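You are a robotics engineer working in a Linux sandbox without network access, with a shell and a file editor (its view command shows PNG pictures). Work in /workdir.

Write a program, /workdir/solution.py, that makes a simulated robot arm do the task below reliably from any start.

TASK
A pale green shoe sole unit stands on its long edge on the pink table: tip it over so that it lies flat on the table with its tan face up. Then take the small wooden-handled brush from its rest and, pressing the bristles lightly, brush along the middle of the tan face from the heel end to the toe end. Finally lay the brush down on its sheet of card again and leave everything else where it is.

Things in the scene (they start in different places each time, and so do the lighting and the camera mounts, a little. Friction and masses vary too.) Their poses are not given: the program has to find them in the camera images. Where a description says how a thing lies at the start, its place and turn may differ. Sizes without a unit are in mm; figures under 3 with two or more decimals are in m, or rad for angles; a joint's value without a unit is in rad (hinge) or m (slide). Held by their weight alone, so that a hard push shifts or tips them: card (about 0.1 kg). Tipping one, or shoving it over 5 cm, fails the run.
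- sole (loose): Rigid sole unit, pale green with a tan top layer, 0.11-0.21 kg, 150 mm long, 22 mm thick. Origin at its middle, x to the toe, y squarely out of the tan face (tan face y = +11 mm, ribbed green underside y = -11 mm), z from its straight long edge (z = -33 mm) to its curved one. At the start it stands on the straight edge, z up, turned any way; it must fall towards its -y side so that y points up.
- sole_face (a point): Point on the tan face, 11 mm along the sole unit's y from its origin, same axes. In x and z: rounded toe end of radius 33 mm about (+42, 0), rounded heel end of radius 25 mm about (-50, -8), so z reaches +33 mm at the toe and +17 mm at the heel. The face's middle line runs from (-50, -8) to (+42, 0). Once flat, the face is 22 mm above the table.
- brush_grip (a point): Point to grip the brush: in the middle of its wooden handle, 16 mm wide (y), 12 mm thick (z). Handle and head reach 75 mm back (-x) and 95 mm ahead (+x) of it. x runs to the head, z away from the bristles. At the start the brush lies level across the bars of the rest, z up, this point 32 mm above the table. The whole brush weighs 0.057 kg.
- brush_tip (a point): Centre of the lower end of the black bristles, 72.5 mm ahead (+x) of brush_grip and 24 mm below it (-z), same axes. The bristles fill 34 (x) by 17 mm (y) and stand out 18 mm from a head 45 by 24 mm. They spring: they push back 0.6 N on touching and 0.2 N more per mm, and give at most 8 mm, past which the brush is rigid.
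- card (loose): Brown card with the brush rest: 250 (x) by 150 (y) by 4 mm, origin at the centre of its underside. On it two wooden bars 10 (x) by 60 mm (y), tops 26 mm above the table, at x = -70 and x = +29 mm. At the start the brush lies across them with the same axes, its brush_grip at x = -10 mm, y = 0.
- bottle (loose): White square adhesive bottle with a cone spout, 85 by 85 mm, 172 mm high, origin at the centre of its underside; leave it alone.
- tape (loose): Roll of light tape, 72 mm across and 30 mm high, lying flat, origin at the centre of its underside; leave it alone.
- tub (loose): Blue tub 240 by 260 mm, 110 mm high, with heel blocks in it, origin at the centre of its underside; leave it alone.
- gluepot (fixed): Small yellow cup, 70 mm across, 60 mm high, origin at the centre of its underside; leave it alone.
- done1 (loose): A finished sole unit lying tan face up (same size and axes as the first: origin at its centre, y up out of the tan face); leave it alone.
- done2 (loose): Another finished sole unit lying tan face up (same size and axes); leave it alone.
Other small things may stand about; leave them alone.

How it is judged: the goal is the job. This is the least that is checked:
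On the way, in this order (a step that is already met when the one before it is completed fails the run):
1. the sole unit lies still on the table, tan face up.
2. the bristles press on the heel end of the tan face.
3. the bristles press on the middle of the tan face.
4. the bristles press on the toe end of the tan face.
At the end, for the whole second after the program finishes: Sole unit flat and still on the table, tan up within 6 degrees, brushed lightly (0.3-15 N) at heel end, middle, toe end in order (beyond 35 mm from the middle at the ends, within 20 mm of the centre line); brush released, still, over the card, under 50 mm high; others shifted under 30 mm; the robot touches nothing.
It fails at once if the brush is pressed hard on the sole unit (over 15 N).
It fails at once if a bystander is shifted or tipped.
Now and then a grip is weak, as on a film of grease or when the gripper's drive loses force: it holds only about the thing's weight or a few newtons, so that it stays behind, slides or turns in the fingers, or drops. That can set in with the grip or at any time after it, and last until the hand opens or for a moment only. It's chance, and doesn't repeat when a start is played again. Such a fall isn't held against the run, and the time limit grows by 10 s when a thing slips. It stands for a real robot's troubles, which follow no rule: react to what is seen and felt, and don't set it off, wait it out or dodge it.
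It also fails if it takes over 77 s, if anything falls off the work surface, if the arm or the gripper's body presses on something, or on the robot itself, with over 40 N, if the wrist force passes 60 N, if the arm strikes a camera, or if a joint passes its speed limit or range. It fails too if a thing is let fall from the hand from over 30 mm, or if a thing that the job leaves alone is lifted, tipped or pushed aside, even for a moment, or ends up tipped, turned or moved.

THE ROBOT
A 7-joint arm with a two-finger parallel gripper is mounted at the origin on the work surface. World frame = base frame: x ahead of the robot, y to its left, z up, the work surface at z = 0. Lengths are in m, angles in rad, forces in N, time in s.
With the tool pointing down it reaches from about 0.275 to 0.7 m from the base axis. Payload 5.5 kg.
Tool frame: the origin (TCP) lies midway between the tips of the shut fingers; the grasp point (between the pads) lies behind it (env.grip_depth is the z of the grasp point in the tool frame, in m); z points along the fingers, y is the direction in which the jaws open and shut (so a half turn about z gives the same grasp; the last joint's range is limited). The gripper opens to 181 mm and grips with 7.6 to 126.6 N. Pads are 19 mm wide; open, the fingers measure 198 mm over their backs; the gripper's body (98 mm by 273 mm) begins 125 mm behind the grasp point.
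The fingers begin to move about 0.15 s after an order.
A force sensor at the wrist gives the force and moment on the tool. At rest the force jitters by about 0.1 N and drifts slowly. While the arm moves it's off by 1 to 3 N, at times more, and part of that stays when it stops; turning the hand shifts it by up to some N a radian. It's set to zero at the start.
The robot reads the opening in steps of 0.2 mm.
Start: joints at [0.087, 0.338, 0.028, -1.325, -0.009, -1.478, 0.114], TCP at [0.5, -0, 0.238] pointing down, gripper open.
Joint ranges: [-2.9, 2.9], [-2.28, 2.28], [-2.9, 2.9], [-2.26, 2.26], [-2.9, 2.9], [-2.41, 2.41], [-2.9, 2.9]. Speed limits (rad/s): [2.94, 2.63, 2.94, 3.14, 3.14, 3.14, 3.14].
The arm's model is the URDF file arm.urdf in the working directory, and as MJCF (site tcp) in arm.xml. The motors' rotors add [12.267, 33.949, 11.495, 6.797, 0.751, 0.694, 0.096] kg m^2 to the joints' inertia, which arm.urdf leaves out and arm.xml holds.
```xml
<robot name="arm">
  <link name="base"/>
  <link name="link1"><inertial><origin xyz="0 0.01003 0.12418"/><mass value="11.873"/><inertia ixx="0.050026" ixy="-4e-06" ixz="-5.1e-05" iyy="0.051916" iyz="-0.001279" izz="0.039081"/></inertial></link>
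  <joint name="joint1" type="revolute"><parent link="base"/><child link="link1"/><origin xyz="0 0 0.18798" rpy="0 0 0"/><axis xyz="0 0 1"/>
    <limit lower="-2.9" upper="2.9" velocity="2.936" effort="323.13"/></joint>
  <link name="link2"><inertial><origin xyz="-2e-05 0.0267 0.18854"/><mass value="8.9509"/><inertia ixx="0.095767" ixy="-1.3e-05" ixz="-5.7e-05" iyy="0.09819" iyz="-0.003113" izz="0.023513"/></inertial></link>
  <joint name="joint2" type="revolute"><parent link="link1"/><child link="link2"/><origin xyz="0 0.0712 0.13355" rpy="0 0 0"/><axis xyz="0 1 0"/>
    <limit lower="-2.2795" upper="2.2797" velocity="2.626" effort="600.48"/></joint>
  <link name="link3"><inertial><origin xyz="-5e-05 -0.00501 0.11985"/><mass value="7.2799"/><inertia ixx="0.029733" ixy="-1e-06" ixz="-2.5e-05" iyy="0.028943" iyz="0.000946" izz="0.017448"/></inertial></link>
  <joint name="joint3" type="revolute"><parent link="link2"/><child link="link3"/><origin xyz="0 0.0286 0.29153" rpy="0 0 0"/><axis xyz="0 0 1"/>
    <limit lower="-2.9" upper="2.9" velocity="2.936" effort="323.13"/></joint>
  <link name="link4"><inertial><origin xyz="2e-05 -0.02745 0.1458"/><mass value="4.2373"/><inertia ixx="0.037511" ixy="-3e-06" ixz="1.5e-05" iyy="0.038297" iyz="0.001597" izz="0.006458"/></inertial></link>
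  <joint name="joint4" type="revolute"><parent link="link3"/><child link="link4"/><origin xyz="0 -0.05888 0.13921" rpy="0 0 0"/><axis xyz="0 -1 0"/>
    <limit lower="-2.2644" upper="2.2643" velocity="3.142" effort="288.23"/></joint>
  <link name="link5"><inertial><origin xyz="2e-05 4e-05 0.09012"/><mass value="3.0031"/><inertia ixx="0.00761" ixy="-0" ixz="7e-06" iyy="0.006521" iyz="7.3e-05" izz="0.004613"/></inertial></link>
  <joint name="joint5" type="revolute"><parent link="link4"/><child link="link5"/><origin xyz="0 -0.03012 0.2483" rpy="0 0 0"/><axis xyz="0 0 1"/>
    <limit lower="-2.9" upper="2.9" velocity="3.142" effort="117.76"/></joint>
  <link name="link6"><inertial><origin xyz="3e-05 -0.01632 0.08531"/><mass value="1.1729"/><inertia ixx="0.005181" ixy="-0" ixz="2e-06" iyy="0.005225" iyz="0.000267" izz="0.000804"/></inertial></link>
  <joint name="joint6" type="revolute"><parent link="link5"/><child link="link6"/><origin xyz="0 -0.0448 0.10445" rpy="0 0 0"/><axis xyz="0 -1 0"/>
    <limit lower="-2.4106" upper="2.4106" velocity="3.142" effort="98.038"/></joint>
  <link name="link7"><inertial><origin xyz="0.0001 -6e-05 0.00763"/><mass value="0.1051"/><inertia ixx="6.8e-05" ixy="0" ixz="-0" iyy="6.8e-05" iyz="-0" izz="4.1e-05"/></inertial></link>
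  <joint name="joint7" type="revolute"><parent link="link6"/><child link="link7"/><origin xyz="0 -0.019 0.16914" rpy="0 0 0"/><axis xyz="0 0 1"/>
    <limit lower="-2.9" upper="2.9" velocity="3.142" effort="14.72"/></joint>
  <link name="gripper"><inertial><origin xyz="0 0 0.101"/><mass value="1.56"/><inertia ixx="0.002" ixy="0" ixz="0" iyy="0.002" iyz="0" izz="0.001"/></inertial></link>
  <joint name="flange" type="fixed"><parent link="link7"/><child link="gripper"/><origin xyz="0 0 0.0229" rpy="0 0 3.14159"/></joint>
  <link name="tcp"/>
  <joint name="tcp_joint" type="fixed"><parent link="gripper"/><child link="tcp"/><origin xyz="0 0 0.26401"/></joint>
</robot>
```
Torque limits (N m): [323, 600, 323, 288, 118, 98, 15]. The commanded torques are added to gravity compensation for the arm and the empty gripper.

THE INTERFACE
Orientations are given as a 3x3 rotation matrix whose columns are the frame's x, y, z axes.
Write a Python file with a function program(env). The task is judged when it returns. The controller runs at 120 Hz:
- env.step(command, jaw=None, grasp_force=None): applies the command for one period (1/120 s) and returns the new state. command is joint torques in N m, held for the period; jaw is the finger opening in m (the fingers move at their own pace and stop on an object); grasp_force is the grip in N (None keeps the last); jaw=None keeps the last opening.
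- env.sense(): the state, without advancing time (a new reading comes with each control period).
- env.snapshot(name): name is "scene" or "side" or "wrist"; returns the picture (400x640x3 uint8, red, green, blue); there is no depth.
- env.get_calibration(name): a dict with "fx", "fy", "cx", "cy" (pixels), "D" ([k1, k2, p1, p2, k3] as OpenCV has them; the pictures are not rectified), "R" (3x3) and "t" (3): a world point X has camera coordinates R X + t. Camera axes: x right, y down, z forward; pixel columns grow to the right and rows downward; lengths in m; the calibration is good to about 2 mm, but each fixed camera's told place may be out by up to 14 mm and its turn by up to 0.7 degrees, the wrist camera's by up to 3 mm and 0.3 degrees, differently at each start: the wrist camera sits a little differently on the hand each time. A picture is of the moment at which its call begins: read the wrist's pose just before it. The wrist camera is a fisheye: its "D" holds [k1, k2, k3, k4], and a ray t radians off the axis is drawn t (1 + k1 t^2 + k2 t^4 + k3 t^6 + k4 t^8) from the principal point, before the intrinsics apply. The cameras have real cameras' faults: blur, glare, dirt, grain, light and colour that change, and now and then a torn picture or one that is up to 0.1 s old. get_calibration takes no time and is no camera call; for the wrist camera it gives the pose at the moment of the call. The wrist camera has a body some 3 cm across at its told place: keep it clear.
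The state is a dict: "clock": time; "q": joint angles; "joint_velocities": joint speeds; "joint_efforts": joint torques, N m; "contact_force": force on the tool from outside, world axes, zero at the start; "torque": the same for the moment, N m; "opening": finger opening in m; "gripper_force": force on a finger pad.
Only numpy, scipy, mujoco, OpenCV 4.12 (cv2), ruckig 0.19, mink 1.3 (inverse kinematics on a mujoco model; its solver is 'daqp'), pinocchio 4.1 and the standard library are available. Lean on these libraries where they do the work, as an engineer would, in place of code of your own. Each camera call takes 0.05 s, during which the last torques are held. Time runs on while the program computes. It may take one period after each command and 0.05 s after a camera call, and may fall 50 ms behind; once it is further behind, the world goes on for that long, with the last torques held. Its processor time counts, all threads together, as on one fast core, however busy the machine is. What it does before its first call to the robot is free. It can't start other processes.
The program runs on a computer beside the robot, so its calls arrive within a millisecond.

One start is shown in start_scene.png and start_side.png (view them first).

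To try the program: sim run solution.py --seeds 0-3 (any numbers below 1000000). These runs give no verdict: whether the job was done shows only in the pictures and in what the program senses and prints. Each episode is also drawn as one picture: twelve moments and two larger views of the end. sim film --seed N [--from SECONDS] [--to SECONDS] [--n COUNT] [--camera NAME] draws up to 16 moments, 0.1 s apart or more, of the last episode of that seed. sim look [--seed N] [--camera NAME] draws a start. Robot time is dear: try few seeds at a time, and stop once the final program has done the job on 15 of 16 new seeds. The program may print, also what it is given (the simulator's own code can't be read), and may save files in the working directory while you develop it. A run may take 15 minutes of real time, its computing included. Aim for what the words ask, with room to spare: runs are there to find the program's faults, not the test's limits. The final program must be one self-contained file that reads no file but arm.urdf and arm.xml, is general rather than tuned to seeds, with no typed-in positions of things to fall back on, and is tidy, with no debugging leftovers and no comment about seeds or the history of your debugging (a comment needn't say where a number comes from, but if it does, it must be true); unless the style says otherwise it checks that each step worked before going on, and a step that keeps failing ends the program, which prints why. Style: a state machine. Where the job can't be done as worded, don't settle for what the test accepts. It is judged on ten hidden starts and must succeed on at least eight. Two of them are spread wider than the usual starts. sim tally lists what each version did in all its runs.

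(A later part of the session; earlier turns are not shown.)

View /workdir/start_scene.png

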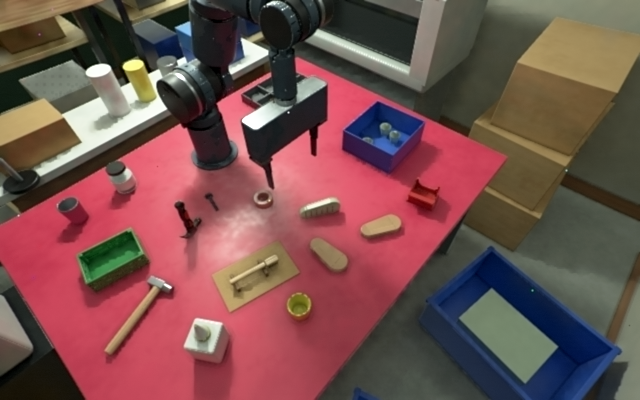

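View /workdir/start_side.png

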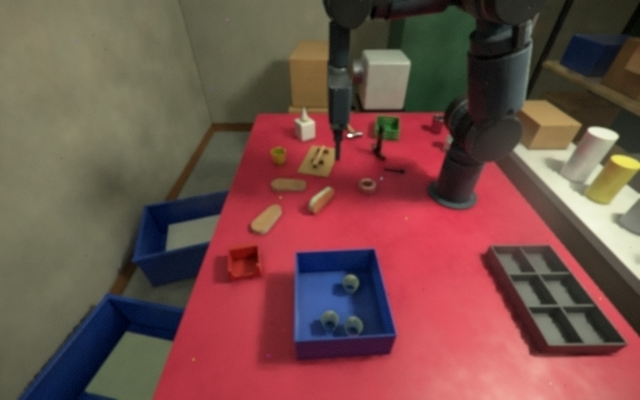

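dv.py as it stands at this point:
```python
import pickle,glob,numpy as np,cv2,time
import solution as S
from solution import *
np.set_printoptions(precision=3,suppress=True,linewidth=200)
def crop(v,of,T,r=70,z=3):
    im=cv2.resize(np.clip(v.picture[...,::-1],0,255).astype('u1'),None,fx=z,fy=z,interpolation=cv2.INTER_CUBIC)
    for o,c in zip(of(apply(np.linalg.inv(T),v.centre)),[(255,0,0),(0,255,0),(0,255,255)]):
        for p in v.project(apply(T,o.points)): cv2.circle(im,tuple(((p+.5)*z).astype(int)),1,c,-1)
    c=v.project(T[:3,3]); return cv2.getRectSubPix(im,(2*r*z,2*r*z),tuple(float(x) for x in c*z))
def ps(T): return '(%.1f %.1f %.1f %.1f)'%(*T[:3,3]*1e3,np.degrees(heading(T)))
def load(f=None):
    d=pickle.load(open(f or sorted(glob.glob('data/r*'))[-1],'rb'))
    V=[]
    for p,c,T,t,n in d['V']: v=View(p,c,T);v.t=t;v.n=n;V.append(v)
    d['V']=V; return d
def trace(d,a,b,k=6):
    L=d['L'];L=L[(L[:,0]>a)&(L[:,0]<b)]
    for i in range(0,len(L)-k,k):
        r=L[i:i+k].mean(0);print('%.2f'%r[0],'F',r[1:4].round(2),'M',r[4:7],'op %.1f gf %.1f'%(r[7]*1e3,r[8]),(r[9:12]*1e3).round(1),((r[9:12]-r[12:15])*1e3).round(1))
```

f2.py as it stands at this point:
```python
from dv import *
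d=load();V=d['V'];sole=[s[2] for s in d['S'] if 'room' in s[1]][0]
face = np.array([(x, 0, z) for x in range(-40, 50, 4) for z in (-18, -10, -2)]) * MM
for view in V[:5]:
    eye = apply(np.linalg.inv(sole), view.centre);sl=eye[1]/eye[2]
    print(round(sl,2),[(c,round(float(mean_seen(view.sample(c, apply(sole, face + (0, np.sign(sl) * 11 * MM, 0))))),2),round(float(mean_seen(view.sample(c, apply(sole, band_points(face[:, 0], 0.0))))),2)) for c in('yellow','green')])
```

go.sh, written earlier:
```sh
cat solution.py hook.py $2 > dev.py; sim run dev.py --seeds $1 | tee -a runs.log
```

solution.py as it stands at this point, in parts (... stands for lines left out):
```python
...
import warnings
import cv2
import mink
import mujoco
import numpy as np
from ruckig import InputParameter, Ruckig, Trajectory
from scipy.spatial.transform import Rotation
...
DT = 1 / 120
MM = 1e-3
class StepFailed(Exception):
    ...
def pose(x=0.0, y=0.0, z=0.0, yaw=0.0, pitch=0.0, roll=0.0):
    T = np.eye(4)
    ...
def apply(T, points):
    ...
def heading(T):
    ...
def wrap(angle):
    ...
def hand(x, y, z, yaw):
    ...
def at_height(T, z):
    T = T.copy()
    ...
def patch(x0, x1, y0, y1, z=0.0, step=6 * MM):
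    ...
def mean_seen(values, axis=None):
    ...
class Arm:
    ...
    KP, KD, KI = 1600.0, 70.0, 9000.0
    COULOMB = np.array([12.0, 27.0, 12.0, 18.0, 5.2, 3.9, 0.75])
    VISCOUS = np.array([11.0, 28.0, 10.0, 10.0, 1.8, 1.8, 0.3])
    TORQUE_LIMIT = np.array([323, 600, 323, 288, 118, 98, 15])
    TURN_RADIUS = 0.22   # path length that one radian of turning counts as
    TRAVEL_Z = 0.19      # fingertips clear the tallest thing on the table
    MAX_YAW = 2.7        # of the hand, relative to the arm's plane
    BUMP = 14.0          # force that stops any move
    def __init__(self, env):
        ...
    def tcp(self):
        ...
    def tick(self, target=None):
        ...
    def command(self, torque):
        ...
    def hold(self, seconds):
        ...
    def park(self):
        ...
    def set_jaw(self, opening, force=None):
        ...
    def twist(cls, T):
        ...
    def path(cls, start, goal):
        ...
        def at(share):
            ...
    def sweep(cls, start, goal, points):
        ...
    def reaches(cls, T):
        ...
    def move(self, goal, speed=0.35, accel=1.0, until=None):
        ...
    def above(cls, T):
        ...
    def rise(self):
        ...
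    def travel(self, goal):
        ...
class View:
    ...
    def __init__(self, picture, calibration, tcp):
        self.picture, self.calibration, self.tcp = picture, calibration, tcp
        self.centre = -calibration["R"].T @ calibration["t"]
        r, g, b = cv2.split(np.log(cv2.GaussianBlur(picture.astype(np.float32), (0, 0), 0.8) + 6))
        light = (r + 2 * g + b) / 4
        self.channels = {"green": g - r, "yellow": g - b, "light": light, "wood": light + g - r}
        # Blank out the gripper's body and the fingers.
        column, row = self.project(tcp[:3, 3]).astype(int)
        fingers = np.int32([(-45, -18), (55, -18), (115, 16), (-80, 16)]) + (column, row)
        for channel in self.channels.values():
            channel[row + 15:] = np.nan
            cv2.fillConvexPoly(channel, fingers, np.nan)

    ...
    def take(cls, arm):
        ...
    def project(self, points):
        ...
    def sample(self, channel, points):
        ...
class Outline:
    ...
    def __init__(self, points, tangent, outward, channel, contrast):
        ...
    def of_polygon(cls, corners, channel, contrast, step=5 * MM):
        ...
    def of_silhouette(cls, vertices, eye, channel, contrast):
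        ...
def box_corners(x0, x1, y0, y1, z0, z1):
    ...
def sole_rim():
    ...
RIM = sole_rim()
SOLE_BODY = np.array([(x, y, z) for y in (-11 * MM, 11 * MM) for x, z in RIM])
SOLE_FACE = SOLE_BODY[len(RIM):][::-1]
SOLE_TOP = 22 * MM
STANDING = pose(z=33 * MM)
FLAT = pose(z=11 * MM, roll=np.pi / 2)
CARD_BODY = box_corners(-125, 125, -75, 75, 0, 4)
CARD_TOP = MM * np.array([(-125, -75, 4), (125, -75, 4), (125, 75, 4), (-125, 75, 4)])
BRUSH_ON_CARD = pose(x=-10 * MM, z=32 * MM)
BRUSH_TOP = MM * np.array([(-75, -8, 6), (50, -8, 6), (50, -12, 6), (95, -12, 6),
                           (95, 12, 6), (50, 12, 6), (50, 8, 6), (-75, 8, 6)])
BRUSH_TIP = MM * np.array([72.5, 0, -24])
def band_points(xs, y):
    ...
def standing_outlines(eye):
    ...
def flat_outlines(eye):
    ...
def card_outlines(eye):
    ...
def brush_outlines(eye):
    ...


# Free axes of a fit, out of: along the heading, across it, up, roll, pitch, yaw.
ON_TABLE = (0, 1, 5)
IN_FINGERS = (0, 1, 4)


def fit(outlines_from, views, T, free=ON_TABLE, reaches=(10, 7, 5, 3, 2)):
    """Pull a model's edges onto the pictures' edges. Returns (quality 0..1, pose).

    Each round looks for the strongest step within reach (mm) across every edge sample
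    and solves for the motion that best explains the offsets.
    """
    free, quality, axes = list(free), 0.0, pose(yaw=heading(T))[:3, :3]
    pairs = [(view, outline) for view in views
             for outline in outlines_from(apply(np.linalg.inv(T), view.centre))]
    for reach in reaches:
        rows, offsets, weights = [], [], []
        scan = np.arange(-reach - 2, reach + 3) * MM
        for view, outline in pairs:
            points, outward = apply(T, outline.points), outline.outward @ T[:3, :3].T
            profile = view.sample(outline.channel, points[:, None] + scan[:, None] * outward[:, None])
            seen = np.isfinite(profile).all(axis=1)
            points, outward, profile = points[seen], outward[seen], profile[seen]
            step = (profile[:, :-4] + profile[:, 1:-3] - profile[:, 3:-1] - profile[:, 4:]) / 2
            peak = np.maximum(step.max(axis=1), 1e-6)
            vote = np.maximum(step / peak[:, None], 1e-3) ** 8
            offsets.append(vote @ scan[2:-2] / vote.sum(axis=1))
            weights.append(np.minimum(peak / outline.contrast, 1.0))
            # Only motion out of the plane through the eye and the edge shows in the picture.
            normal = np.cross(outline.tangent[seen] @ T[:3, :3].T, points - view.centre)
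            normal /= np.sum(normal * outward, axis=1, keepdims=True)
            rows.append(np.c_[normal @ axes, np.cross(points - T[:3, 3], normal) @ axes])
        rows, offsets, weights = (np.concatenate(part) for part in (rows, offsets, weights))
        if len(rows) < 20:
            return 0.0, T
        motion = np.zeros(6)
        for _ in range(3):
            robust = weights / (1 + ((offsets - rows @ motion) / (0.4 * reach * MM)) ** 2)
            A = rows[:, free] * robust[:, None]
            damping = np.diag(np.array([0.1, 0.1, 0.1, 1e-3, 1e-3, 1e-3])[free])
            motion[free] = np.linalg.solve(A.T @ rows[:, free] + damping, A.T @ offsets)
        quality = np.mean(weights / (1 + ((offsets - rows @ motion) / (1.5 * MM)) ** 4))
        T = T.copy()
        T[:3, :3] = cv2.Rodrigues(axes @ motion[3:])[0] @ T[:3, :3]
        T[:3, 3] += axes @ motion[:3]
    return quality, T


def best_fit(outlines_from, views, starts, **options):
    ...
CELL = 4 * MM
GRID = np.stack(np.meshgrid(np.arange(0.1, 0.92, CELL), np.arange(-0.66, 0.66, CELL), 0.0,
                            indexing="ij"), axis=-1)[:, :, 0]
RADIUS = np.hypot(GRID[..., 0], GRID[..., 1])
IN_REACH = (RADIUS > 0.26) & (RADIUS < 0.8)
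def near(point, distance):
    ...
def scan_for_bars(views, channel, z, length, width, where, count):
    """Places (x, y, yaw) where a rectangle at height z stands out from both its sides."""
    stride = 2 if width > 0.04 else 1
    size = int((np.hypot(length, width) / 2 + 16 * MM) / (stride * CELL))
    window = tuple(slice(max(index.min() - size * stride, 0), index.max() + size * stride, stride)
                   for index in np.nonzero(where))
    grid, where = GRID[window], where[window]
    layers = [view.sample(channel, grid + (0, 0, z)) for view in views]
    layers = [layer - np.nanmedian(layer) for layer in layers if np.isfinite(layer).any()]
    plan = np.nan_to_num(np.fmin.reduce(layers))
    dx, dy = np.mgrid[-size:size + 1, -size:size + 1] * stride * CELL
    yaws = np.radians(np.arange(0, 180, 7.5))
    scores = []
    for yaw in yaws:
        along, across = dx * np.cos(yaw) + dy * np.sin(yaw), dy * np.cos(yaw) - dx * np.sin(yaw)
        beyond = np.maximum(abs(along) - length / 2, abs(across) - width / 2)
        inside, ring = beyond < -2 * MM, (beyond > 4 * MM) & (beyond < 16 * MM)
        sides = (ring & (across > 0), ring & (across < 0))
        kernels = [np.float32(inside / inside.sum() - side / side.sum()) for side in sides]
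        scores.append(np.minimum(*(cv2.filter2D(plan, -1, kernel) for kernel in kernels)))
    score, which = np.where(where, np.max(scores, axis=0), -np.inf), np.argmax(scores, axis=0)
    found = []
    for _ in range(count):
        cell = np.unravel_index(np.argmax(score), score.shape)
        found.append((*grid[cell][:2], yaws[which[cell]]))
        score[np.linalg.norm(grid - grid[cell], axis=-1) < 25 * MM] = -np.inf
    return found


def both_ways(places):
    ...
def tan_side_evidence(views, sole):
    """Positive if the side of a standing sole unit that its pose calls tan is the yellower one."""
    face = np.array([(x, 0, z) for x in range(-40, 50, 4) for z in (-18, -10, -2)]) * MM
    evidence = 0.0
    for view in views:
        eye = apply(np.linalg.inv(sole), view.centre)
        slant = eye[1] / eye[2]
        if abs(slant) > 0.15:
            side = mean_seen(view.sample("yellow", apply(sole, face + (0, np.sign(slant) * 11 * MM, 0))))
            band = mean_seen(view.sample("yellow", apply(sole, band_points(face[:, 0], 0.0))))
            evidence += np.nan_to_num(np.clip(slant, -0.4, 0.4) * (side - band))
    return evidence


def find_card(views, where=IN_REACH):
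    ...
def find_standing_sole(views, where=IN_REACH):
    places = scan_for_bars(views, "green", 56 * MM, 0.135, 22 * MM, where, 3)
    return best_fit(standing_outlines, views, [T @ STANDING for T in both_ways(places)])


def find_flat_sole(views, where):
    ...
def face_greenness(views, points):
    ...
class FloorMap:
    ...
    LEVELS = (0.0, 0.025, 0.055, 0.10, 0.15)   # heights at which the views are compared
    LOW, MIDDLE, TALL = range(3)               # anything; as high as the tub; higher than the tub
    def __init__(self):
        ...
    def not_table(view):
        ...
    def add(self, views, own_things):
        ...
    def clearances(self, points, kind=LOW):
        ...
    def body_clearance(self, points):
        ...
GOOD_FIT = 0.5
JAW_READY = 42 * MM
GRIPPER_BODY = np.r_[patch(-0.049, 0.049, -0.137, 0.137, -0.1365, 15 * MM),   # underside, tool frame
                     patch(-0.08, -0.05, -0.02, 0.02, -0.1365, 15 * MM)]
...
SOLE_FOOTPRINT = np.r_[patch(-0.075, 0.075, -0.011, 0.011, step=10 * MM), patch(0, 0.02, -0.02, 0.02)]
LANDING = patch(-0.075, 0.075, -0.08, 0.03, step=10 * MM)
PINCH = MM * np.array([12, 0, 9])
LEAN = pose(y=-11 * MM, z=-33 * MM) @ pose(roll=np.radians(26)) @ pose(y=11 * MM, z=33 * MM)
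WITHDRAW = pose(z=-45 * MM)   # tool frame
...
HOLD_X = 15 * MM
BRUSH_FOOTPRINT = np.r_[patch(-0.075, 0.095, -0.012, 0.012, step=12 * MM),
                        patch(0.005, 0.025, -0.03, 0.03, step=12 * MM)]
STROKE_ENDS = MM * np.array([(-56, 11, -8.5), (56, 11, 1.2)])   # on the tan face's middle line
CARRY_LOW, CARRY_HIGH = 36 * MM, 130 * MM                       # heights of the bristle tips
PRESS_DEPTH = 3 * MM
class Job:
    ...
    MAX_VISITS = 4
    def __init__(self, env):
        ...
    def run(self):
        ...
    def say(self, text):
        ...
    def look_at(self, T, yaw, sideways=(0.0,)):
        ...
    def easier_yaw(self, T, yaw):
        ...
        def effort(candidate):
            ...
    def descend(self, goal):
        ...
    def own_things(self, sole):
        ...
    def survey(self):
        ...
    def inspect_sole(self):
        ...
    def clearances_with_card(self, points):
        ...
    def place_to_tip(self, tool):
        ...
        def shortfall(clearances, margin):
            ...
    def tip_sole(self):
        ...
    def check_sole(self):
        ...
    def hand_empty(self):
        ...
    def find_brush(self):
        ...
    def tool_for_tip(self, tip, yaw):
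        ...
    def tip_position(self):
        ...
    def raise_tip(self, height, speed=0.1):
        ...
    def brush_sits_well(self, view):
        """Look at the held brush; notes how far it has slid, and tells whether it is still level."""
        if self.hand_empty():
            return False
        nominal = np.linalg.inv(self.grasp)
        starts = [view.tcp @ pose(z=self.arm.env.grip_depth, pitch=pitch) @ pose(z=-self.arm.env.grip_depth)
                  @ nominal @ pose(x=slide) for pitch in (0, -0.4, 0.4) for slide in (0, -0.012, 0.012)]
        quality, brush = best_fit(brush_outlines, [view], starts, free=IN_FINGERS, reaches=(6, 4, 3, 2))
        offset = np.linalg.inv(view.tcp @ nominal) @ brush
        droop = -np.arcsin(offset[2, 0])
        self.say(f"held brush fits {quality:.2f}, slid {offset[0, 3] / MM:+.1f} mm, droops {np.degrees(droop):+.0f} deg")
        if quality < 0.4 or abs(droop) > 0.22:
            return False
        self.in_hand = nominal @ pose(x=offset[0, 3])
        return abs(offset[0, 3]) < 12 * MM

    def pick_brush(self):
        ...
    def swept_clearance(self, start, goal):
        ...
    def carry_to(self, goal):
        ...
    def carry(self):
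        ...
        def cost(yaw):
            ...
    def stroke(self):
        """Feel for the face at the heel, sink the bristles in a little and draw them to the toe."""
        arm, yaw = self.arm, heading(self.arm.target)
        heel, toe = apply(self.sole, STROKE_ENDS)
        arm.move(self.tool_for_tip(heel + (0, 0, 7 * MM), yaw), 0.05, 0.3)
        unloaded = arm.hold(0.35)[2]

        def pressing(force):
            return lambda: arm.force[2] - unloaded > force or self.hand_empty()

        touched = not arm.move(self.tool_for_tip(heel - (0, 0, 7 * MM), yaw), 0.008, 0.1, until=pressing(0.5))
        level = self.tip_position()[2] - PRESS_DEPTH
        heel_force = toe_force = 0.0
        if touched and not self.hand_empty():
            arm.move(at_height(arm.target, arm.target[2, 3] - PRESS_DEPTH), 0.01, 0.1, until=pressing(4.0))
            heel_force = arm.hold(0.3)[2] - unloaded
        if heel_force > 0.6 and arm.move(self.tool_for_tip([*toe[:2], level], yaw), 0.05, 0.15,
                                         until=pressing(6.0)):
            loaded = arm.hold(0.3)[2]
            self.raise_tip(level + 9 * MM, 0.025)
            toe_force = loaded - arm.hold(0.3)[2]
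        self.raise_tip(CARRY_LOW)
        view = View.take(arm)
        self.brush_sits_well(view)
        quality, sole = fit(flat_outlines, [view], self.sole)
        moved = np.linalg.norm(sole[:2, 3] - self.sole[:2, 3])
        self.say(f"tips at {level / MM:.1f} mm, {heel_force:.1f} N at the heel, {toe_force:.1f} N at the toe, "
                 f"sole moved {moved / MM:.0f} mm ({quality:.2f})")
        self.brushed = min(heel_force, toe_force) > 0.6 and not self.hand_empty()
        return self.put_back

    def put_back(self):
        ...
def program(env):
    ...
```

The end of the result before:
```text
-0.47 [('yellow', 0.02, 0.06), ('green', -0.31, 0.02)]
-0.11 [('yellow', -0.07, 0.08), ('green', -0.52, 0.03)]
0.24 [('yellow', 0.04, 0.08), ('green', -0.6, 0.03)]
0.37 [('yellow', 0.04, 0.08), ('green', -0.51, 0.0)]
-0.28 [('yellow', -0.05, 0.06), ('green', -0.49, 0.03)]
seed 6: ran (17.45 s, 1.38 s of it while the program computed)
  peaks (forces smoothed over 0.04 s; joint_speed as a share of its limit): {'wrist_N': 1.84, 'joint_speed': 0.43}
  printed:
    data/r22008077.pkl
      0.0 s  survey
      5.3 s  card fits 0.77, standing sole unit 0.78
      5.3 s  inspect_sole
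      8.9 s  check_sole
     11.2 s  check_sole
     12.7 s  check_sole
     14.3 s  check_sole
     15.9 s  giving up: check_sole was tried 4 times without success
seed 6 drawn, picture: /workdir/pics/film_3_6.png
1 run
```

```bash
cd /workdir; cat > f2.py <<'E'
from dv import *
d=load();V=d['V'];sole=d['S'][2][2];print(ps(sole))
W=V[3:5]
print(scan_for_bars(W,"green",.056,.135,.022,near(sole[:3,3],.06),3), fit(standing_outlines,W,sole)[0])
print(V[3].channels['green'][235:245,290:310])
cv2.imwrite('m.png',np.vstack([np.hstack([crop(v,standing_outlines,sole,105) for v in W]),np.hstack([cv2.cvtColor(np.nan_to_num(np.clip(v.channels['green']*200+220,0,255)).astype('u1')[:,:630],8) for v in W])]))
E
python3 f2.py
```

View /workdir/m.png

```text
(240.0 -529.5 33.0 78.5)
[(np.float64(0.18400000000000008), np.float64(-0.5439999999999999), np.float64(3.0106929596902186)), (np.float64(0.2080000000000001), np.float64(-0.58), np.float64(1.7016960206944713)), (np.float64(0.18800000000000008), np.float64(-0.5159999999999999), np.float64(3.0106929596902186))] 0.3832059232471361
[[nan nan nan nan nan nan nan nan nan nan nan nan nan nan nan nan nan nan nan nan]
 [nan nan nan nan nan nan nan nan nan nan nan nan nan nan nan nan nan nan nan nan]
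 [nan nan nan nan nan nan nan nan nan nan nan nan nan nan nan nan nan nan nan nan]
 [nan nan nan nan nan nan nan nan nan nan nan nan nan nan nan nan nan nan nan nan]
 [nan nan nan nan nan nan nan nan nan nan nan nan nan nan nan nan nan nan nan nan]
 [nan nan nan nan nan nan nan nan nan nan nan nan nan nan nan nan nan nan nan nan]
 [nan nan nan nan nan nan nan nan nan nan nan nan nan nan nan nan nan nan nan nan]
 [nan nan nan nan nan nan nan nan nan nan nan nan nan nan nan nan nan nan nan nan]
 [nan nan nan nan nan nan nan nan nan nan nan nan nan nan nan nan nan nan nan nan]
 [nan nan nan nan nan nan nan nan nan nan nan nan nan nan nan nan nan nan nan nan]]
```

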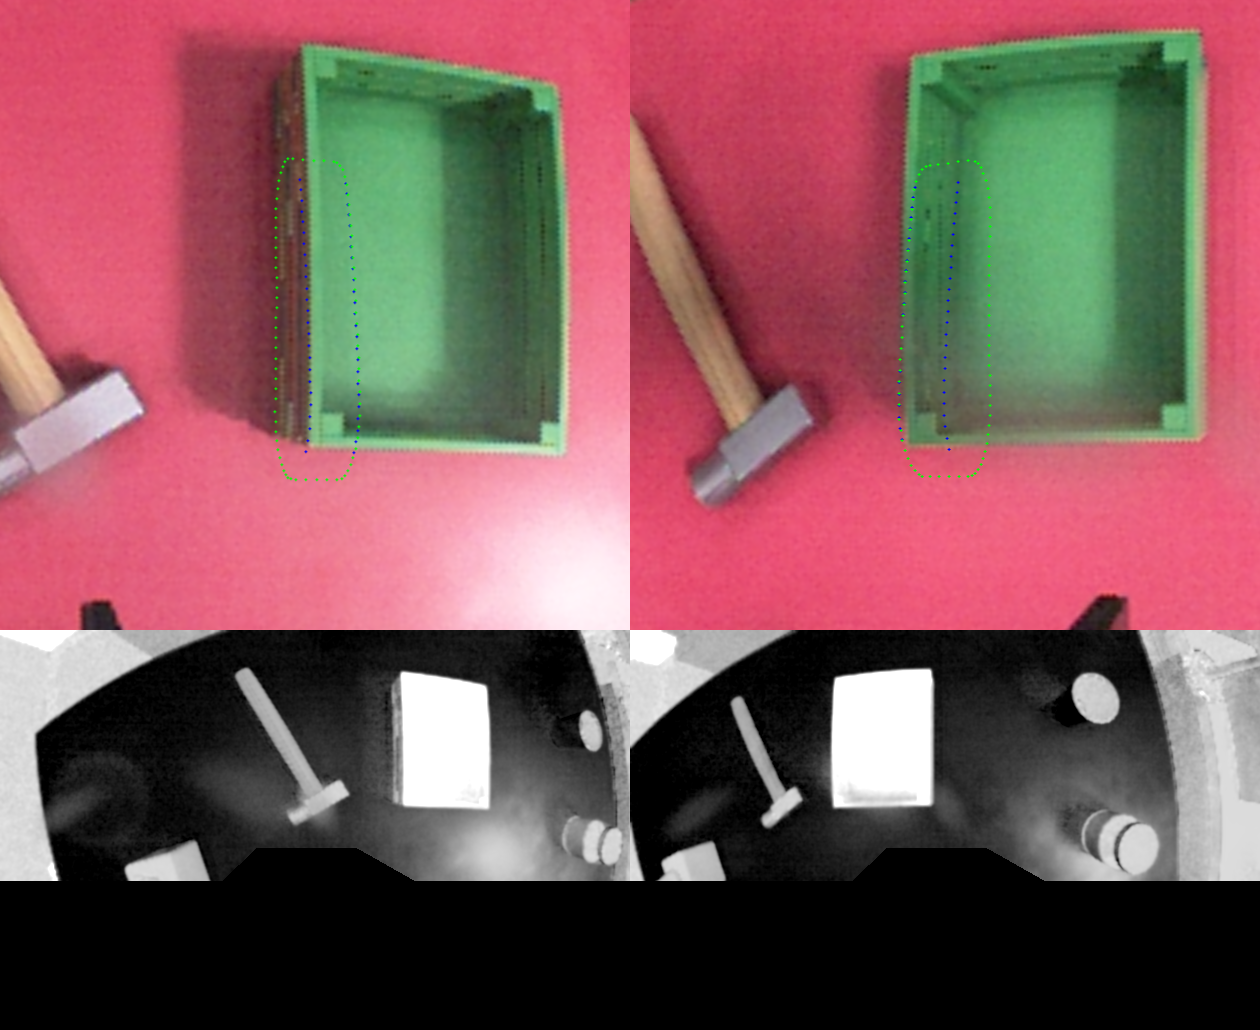

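```bash
cd /workdir; python3 - <<'E'
s=open('solution.py').read()
def rep(a,b):
    global s
    assert a in s,a
    s=s.replace(a,b)
rep('''        self.channels = {"green": g - r, "yellow": g - b, "light": light, "wood": light + g - r}
''','''        green = np.minimum(g - r, 0.15)
        self.channels = {"green": green, "yellow": g - b, "light": light, "wood": light + green}
''')
rep("reaches=(10, 7, 5, 3, 2)):","reaches=(10, 7, 5, 3, 2), in_sight=0.7):")
rep('''    and solves for the motion that best explains the offsets.
''','''    and solves for the motion that best explains the offsets. The quality drops when
    less than the share in_sight of the samples is seen.
''')
rep('''        quality = np.mean(weights / (1 + ((offsets - rows @ motion) / (1.5 * MM)) ** 4))
''','''        matches = np.sum(weights / (1 + ((offsets - rows @ motion) / (1.5 * MM)) ** 4))
        quality = matches / max(len(rows), in_sight * sum(len(outline.points) for _, outline in pairs))
''')
rep("free=IN_FINGERS, reaches=(6, 4, 3, 2))","free=IN_FINGERS, reaches=(6, 4, 3, 2),\n                                  in_sight=0.3)")
rep("fit(flat_outlines, [view], self.sole)","fit(flat_outlines, [view], self.sole, in_sight=0.3)")
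rep("0.135, 22 * MM, where, 3)","0.135, 22 * MM, where, 4)")
rep('''            side = mean_seen(view.sample("yellow", apply(sole, face + (0, np.sign(slant) * 11 * MM, 0))))
            band = mean_seen(view.sample("yellow", apply(sole, band_points(face[:, 0], 0.0))))
            evidence += np.nan_to_num(np.clip(slant, -0.4, 0.4) * (side - band))''','''            # The mix of channels cancels the pink light that the table throws on the sides.
            side, band = (mean_seen(view.sample("yellow", points) - 0.35 * view.sample("green", points))
                          for points in (apply(sole, face + (0, np.sign(slant) * 11 * MM, 0)),
                                         apply(sole, band_points(face[:, 0], 0.0))))
            evidence += np.nan_to_num(np.clip(slant, -0.4, 0.4) * (side - band - 0.1))''')
open('solution.py','w').write(s)
E
cat > f2.py <<'E'
from dv import *
d=load();W=d['V'][:3]
for T in both_ways(scan_for_bars(W,"green",.056,.135,.022,IN_REACH,4)):
    q,T=fit(standing_outlines,W,T@STANDING);print(q,ps(T),tan_side_evidence(W,T))
E
python3 f2.py; sh go.sh 6
```

```text
0.39041517036466666 (239.9 -529.5 33.0 78.5) 0.0
0.41574973673969984 (239.2 -533.0 33.0 -101.3) 0.0
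0.38892504604919664 (239.8 -529.6 33.0 78.7) 0.0
0.40563879552694604 (239.0 -533.9 33.0 -101.2) 0.0
0.32531828727066303 (234.8 -555.0 33.0 78.5) 0.0
0.3477396123761104 (233.9 -560.0 33.0 -101.3) 0.0
0.33388961630434216 (254.0 -466.1 33.0 77.5) 0.039453314753050424
0.3142830937732506 (251.4 -479.0 33.0 -102.4) -0.03445652481823868
seed 6: ran (17.47 s, 1.4 s of it while the program computed)
  peaks (forces smoothed over 0.04 s; joint_speed as a share of its limit): {'wrist_N': 1.84, 'joint_speed': 0.43}
  printed:
    data/r22022107.pkl
      0.0 s  survey
      5.1 s  card fits 0.77, standing sole unit 0.41
      5.2 s  inspect_sole
      8.8 s  check_sole
     11.1 s  check_sole
     12.7 s  check_sole
     14.3 s  check_sole
     16.0 s  giving up: check_sole was tried 4 times without success
seed 6 drawn, picture: /workdir/pics/film_4_6.png
1 run
```

```bash
cd /workdir; cat > f2.py <<'E'
from dv import *
d=load();W=d['V'][:3]
L=[v.sample('green',GRID+(0,0,.056)) for v in W];L=[l-np.nanmedian(l) for l in L]
L.append(np.fmin.reduce(L))
cv2.imwrite('m.png',np.hstack([cv2.resize(np.nan_to_num(np.clip(l*150+60,0,255)).astype('u1').T,None,fx=2,fy=2) for l in L]))
E
python3 f2.py
```

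View /workdir/m.png

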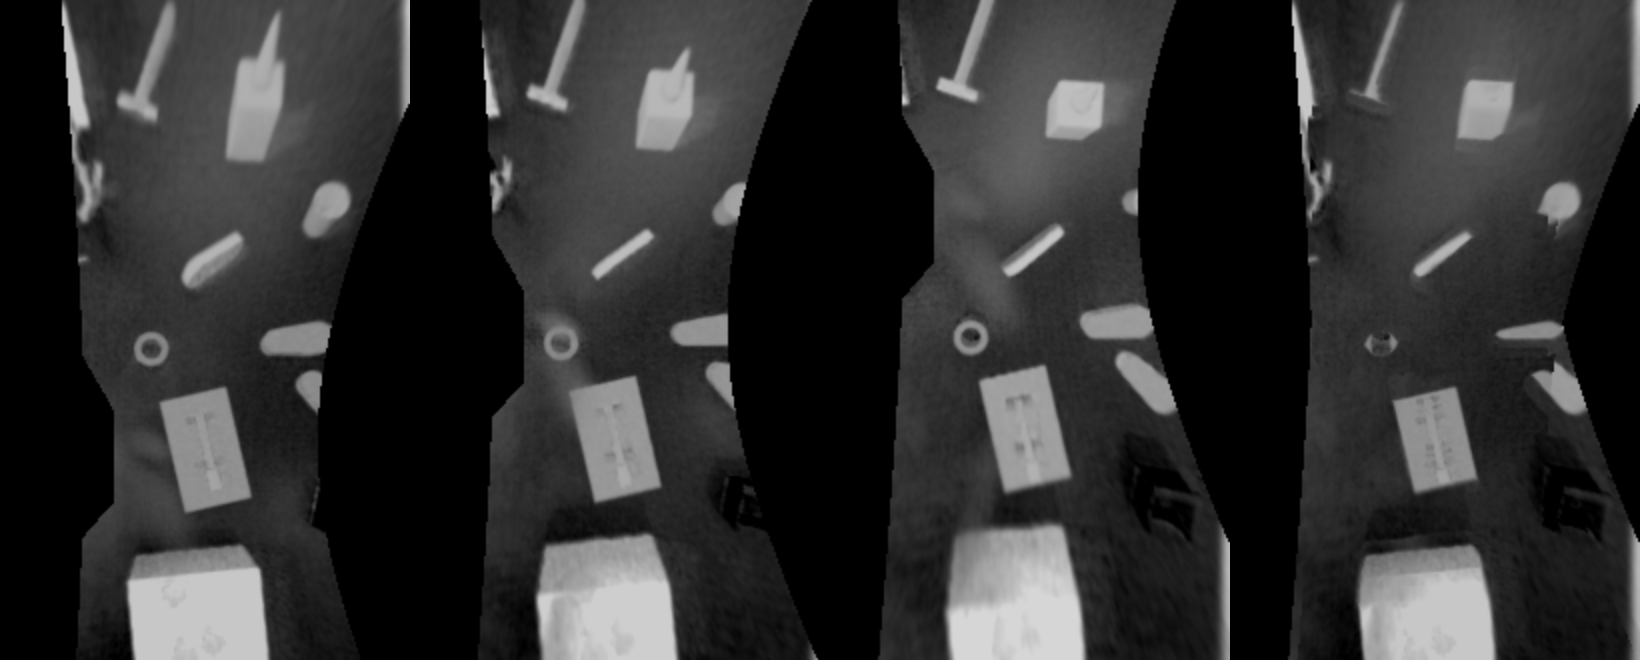

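```bash
cd /workdir; python3 - <<'E'
s=open('solution.py').read()
def rep(a,b):
    global s
    assert a in s,a
    s=s.replace(a,b)
rep('''    plan = np.nan_to_num(np.fmin.reduce(layers))
''','''    plan = mean_seen(layers, axis=0)
    low, high = np.nan_to_num(plan, nan=0.0), np.nan_to_num(plan, nan=0.6)   # unseen never scores
''')
rep('''        kernels = [np.float32(inside / inside.sum() - side / side.sum()) for side in sides]
        scores.append(np.minimum(*(cv2.filter2D(plan, -1, kernel) for kernel in kernels)))''','''        within, left, right = (cv2.filter2D(image, -1, np.float32(part / part.sum()))
                               for image, part in zip((low, high, high), (inside, *sides)))
        scores.append(within - np.maximum(left, right))''')
rep("axis=-1) < 25 * MM] = -np.inf","axis=-1) < 35 * MM] = -np.inf")
open('solution.py','w').write(s)
E
cat > f2.py <<'E'
from dv import *
d=load();W=d['V'][:3]
for T in both_ways(scan_for_bars(W,"green",.056,.135,.022,IN_REACH,4)):
    q,T=fit(standing_outlines,W,T@STANDING);print(q,ps(T),tan_side_evidence(W,T))
print(find_card(W)[0])
E
python3 f2.py
```

```text
0.7571955614229295 (527.6 -159.8 33.0 142.9) 0.031044904585804115
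0.5563848905445001 (526.2 -158.6 33.0 -37.1) -0.040330224098626216
0.763348938174954 (528.7 -160.5 33.0 143.1) 0.03141957697114425
0.49055961704521245 (531.3 -162.6 33.0 -37.0) -0.040998920981495615
0.46857318674367543 (507.0 -144.2 33.0 142.2) 0.029692674004320893
0.44850010816898533 (499.5 -137.6 33.0 -37.8) -0.033503570498712235
0.32019237501759534 (413.1 -593.2 33.0 105.7) 0.22150596160078084
0.3277020346191062 (410.4 -584.7 33.0 -67.9) -0.25727429427863885
0.7684299343069569
```

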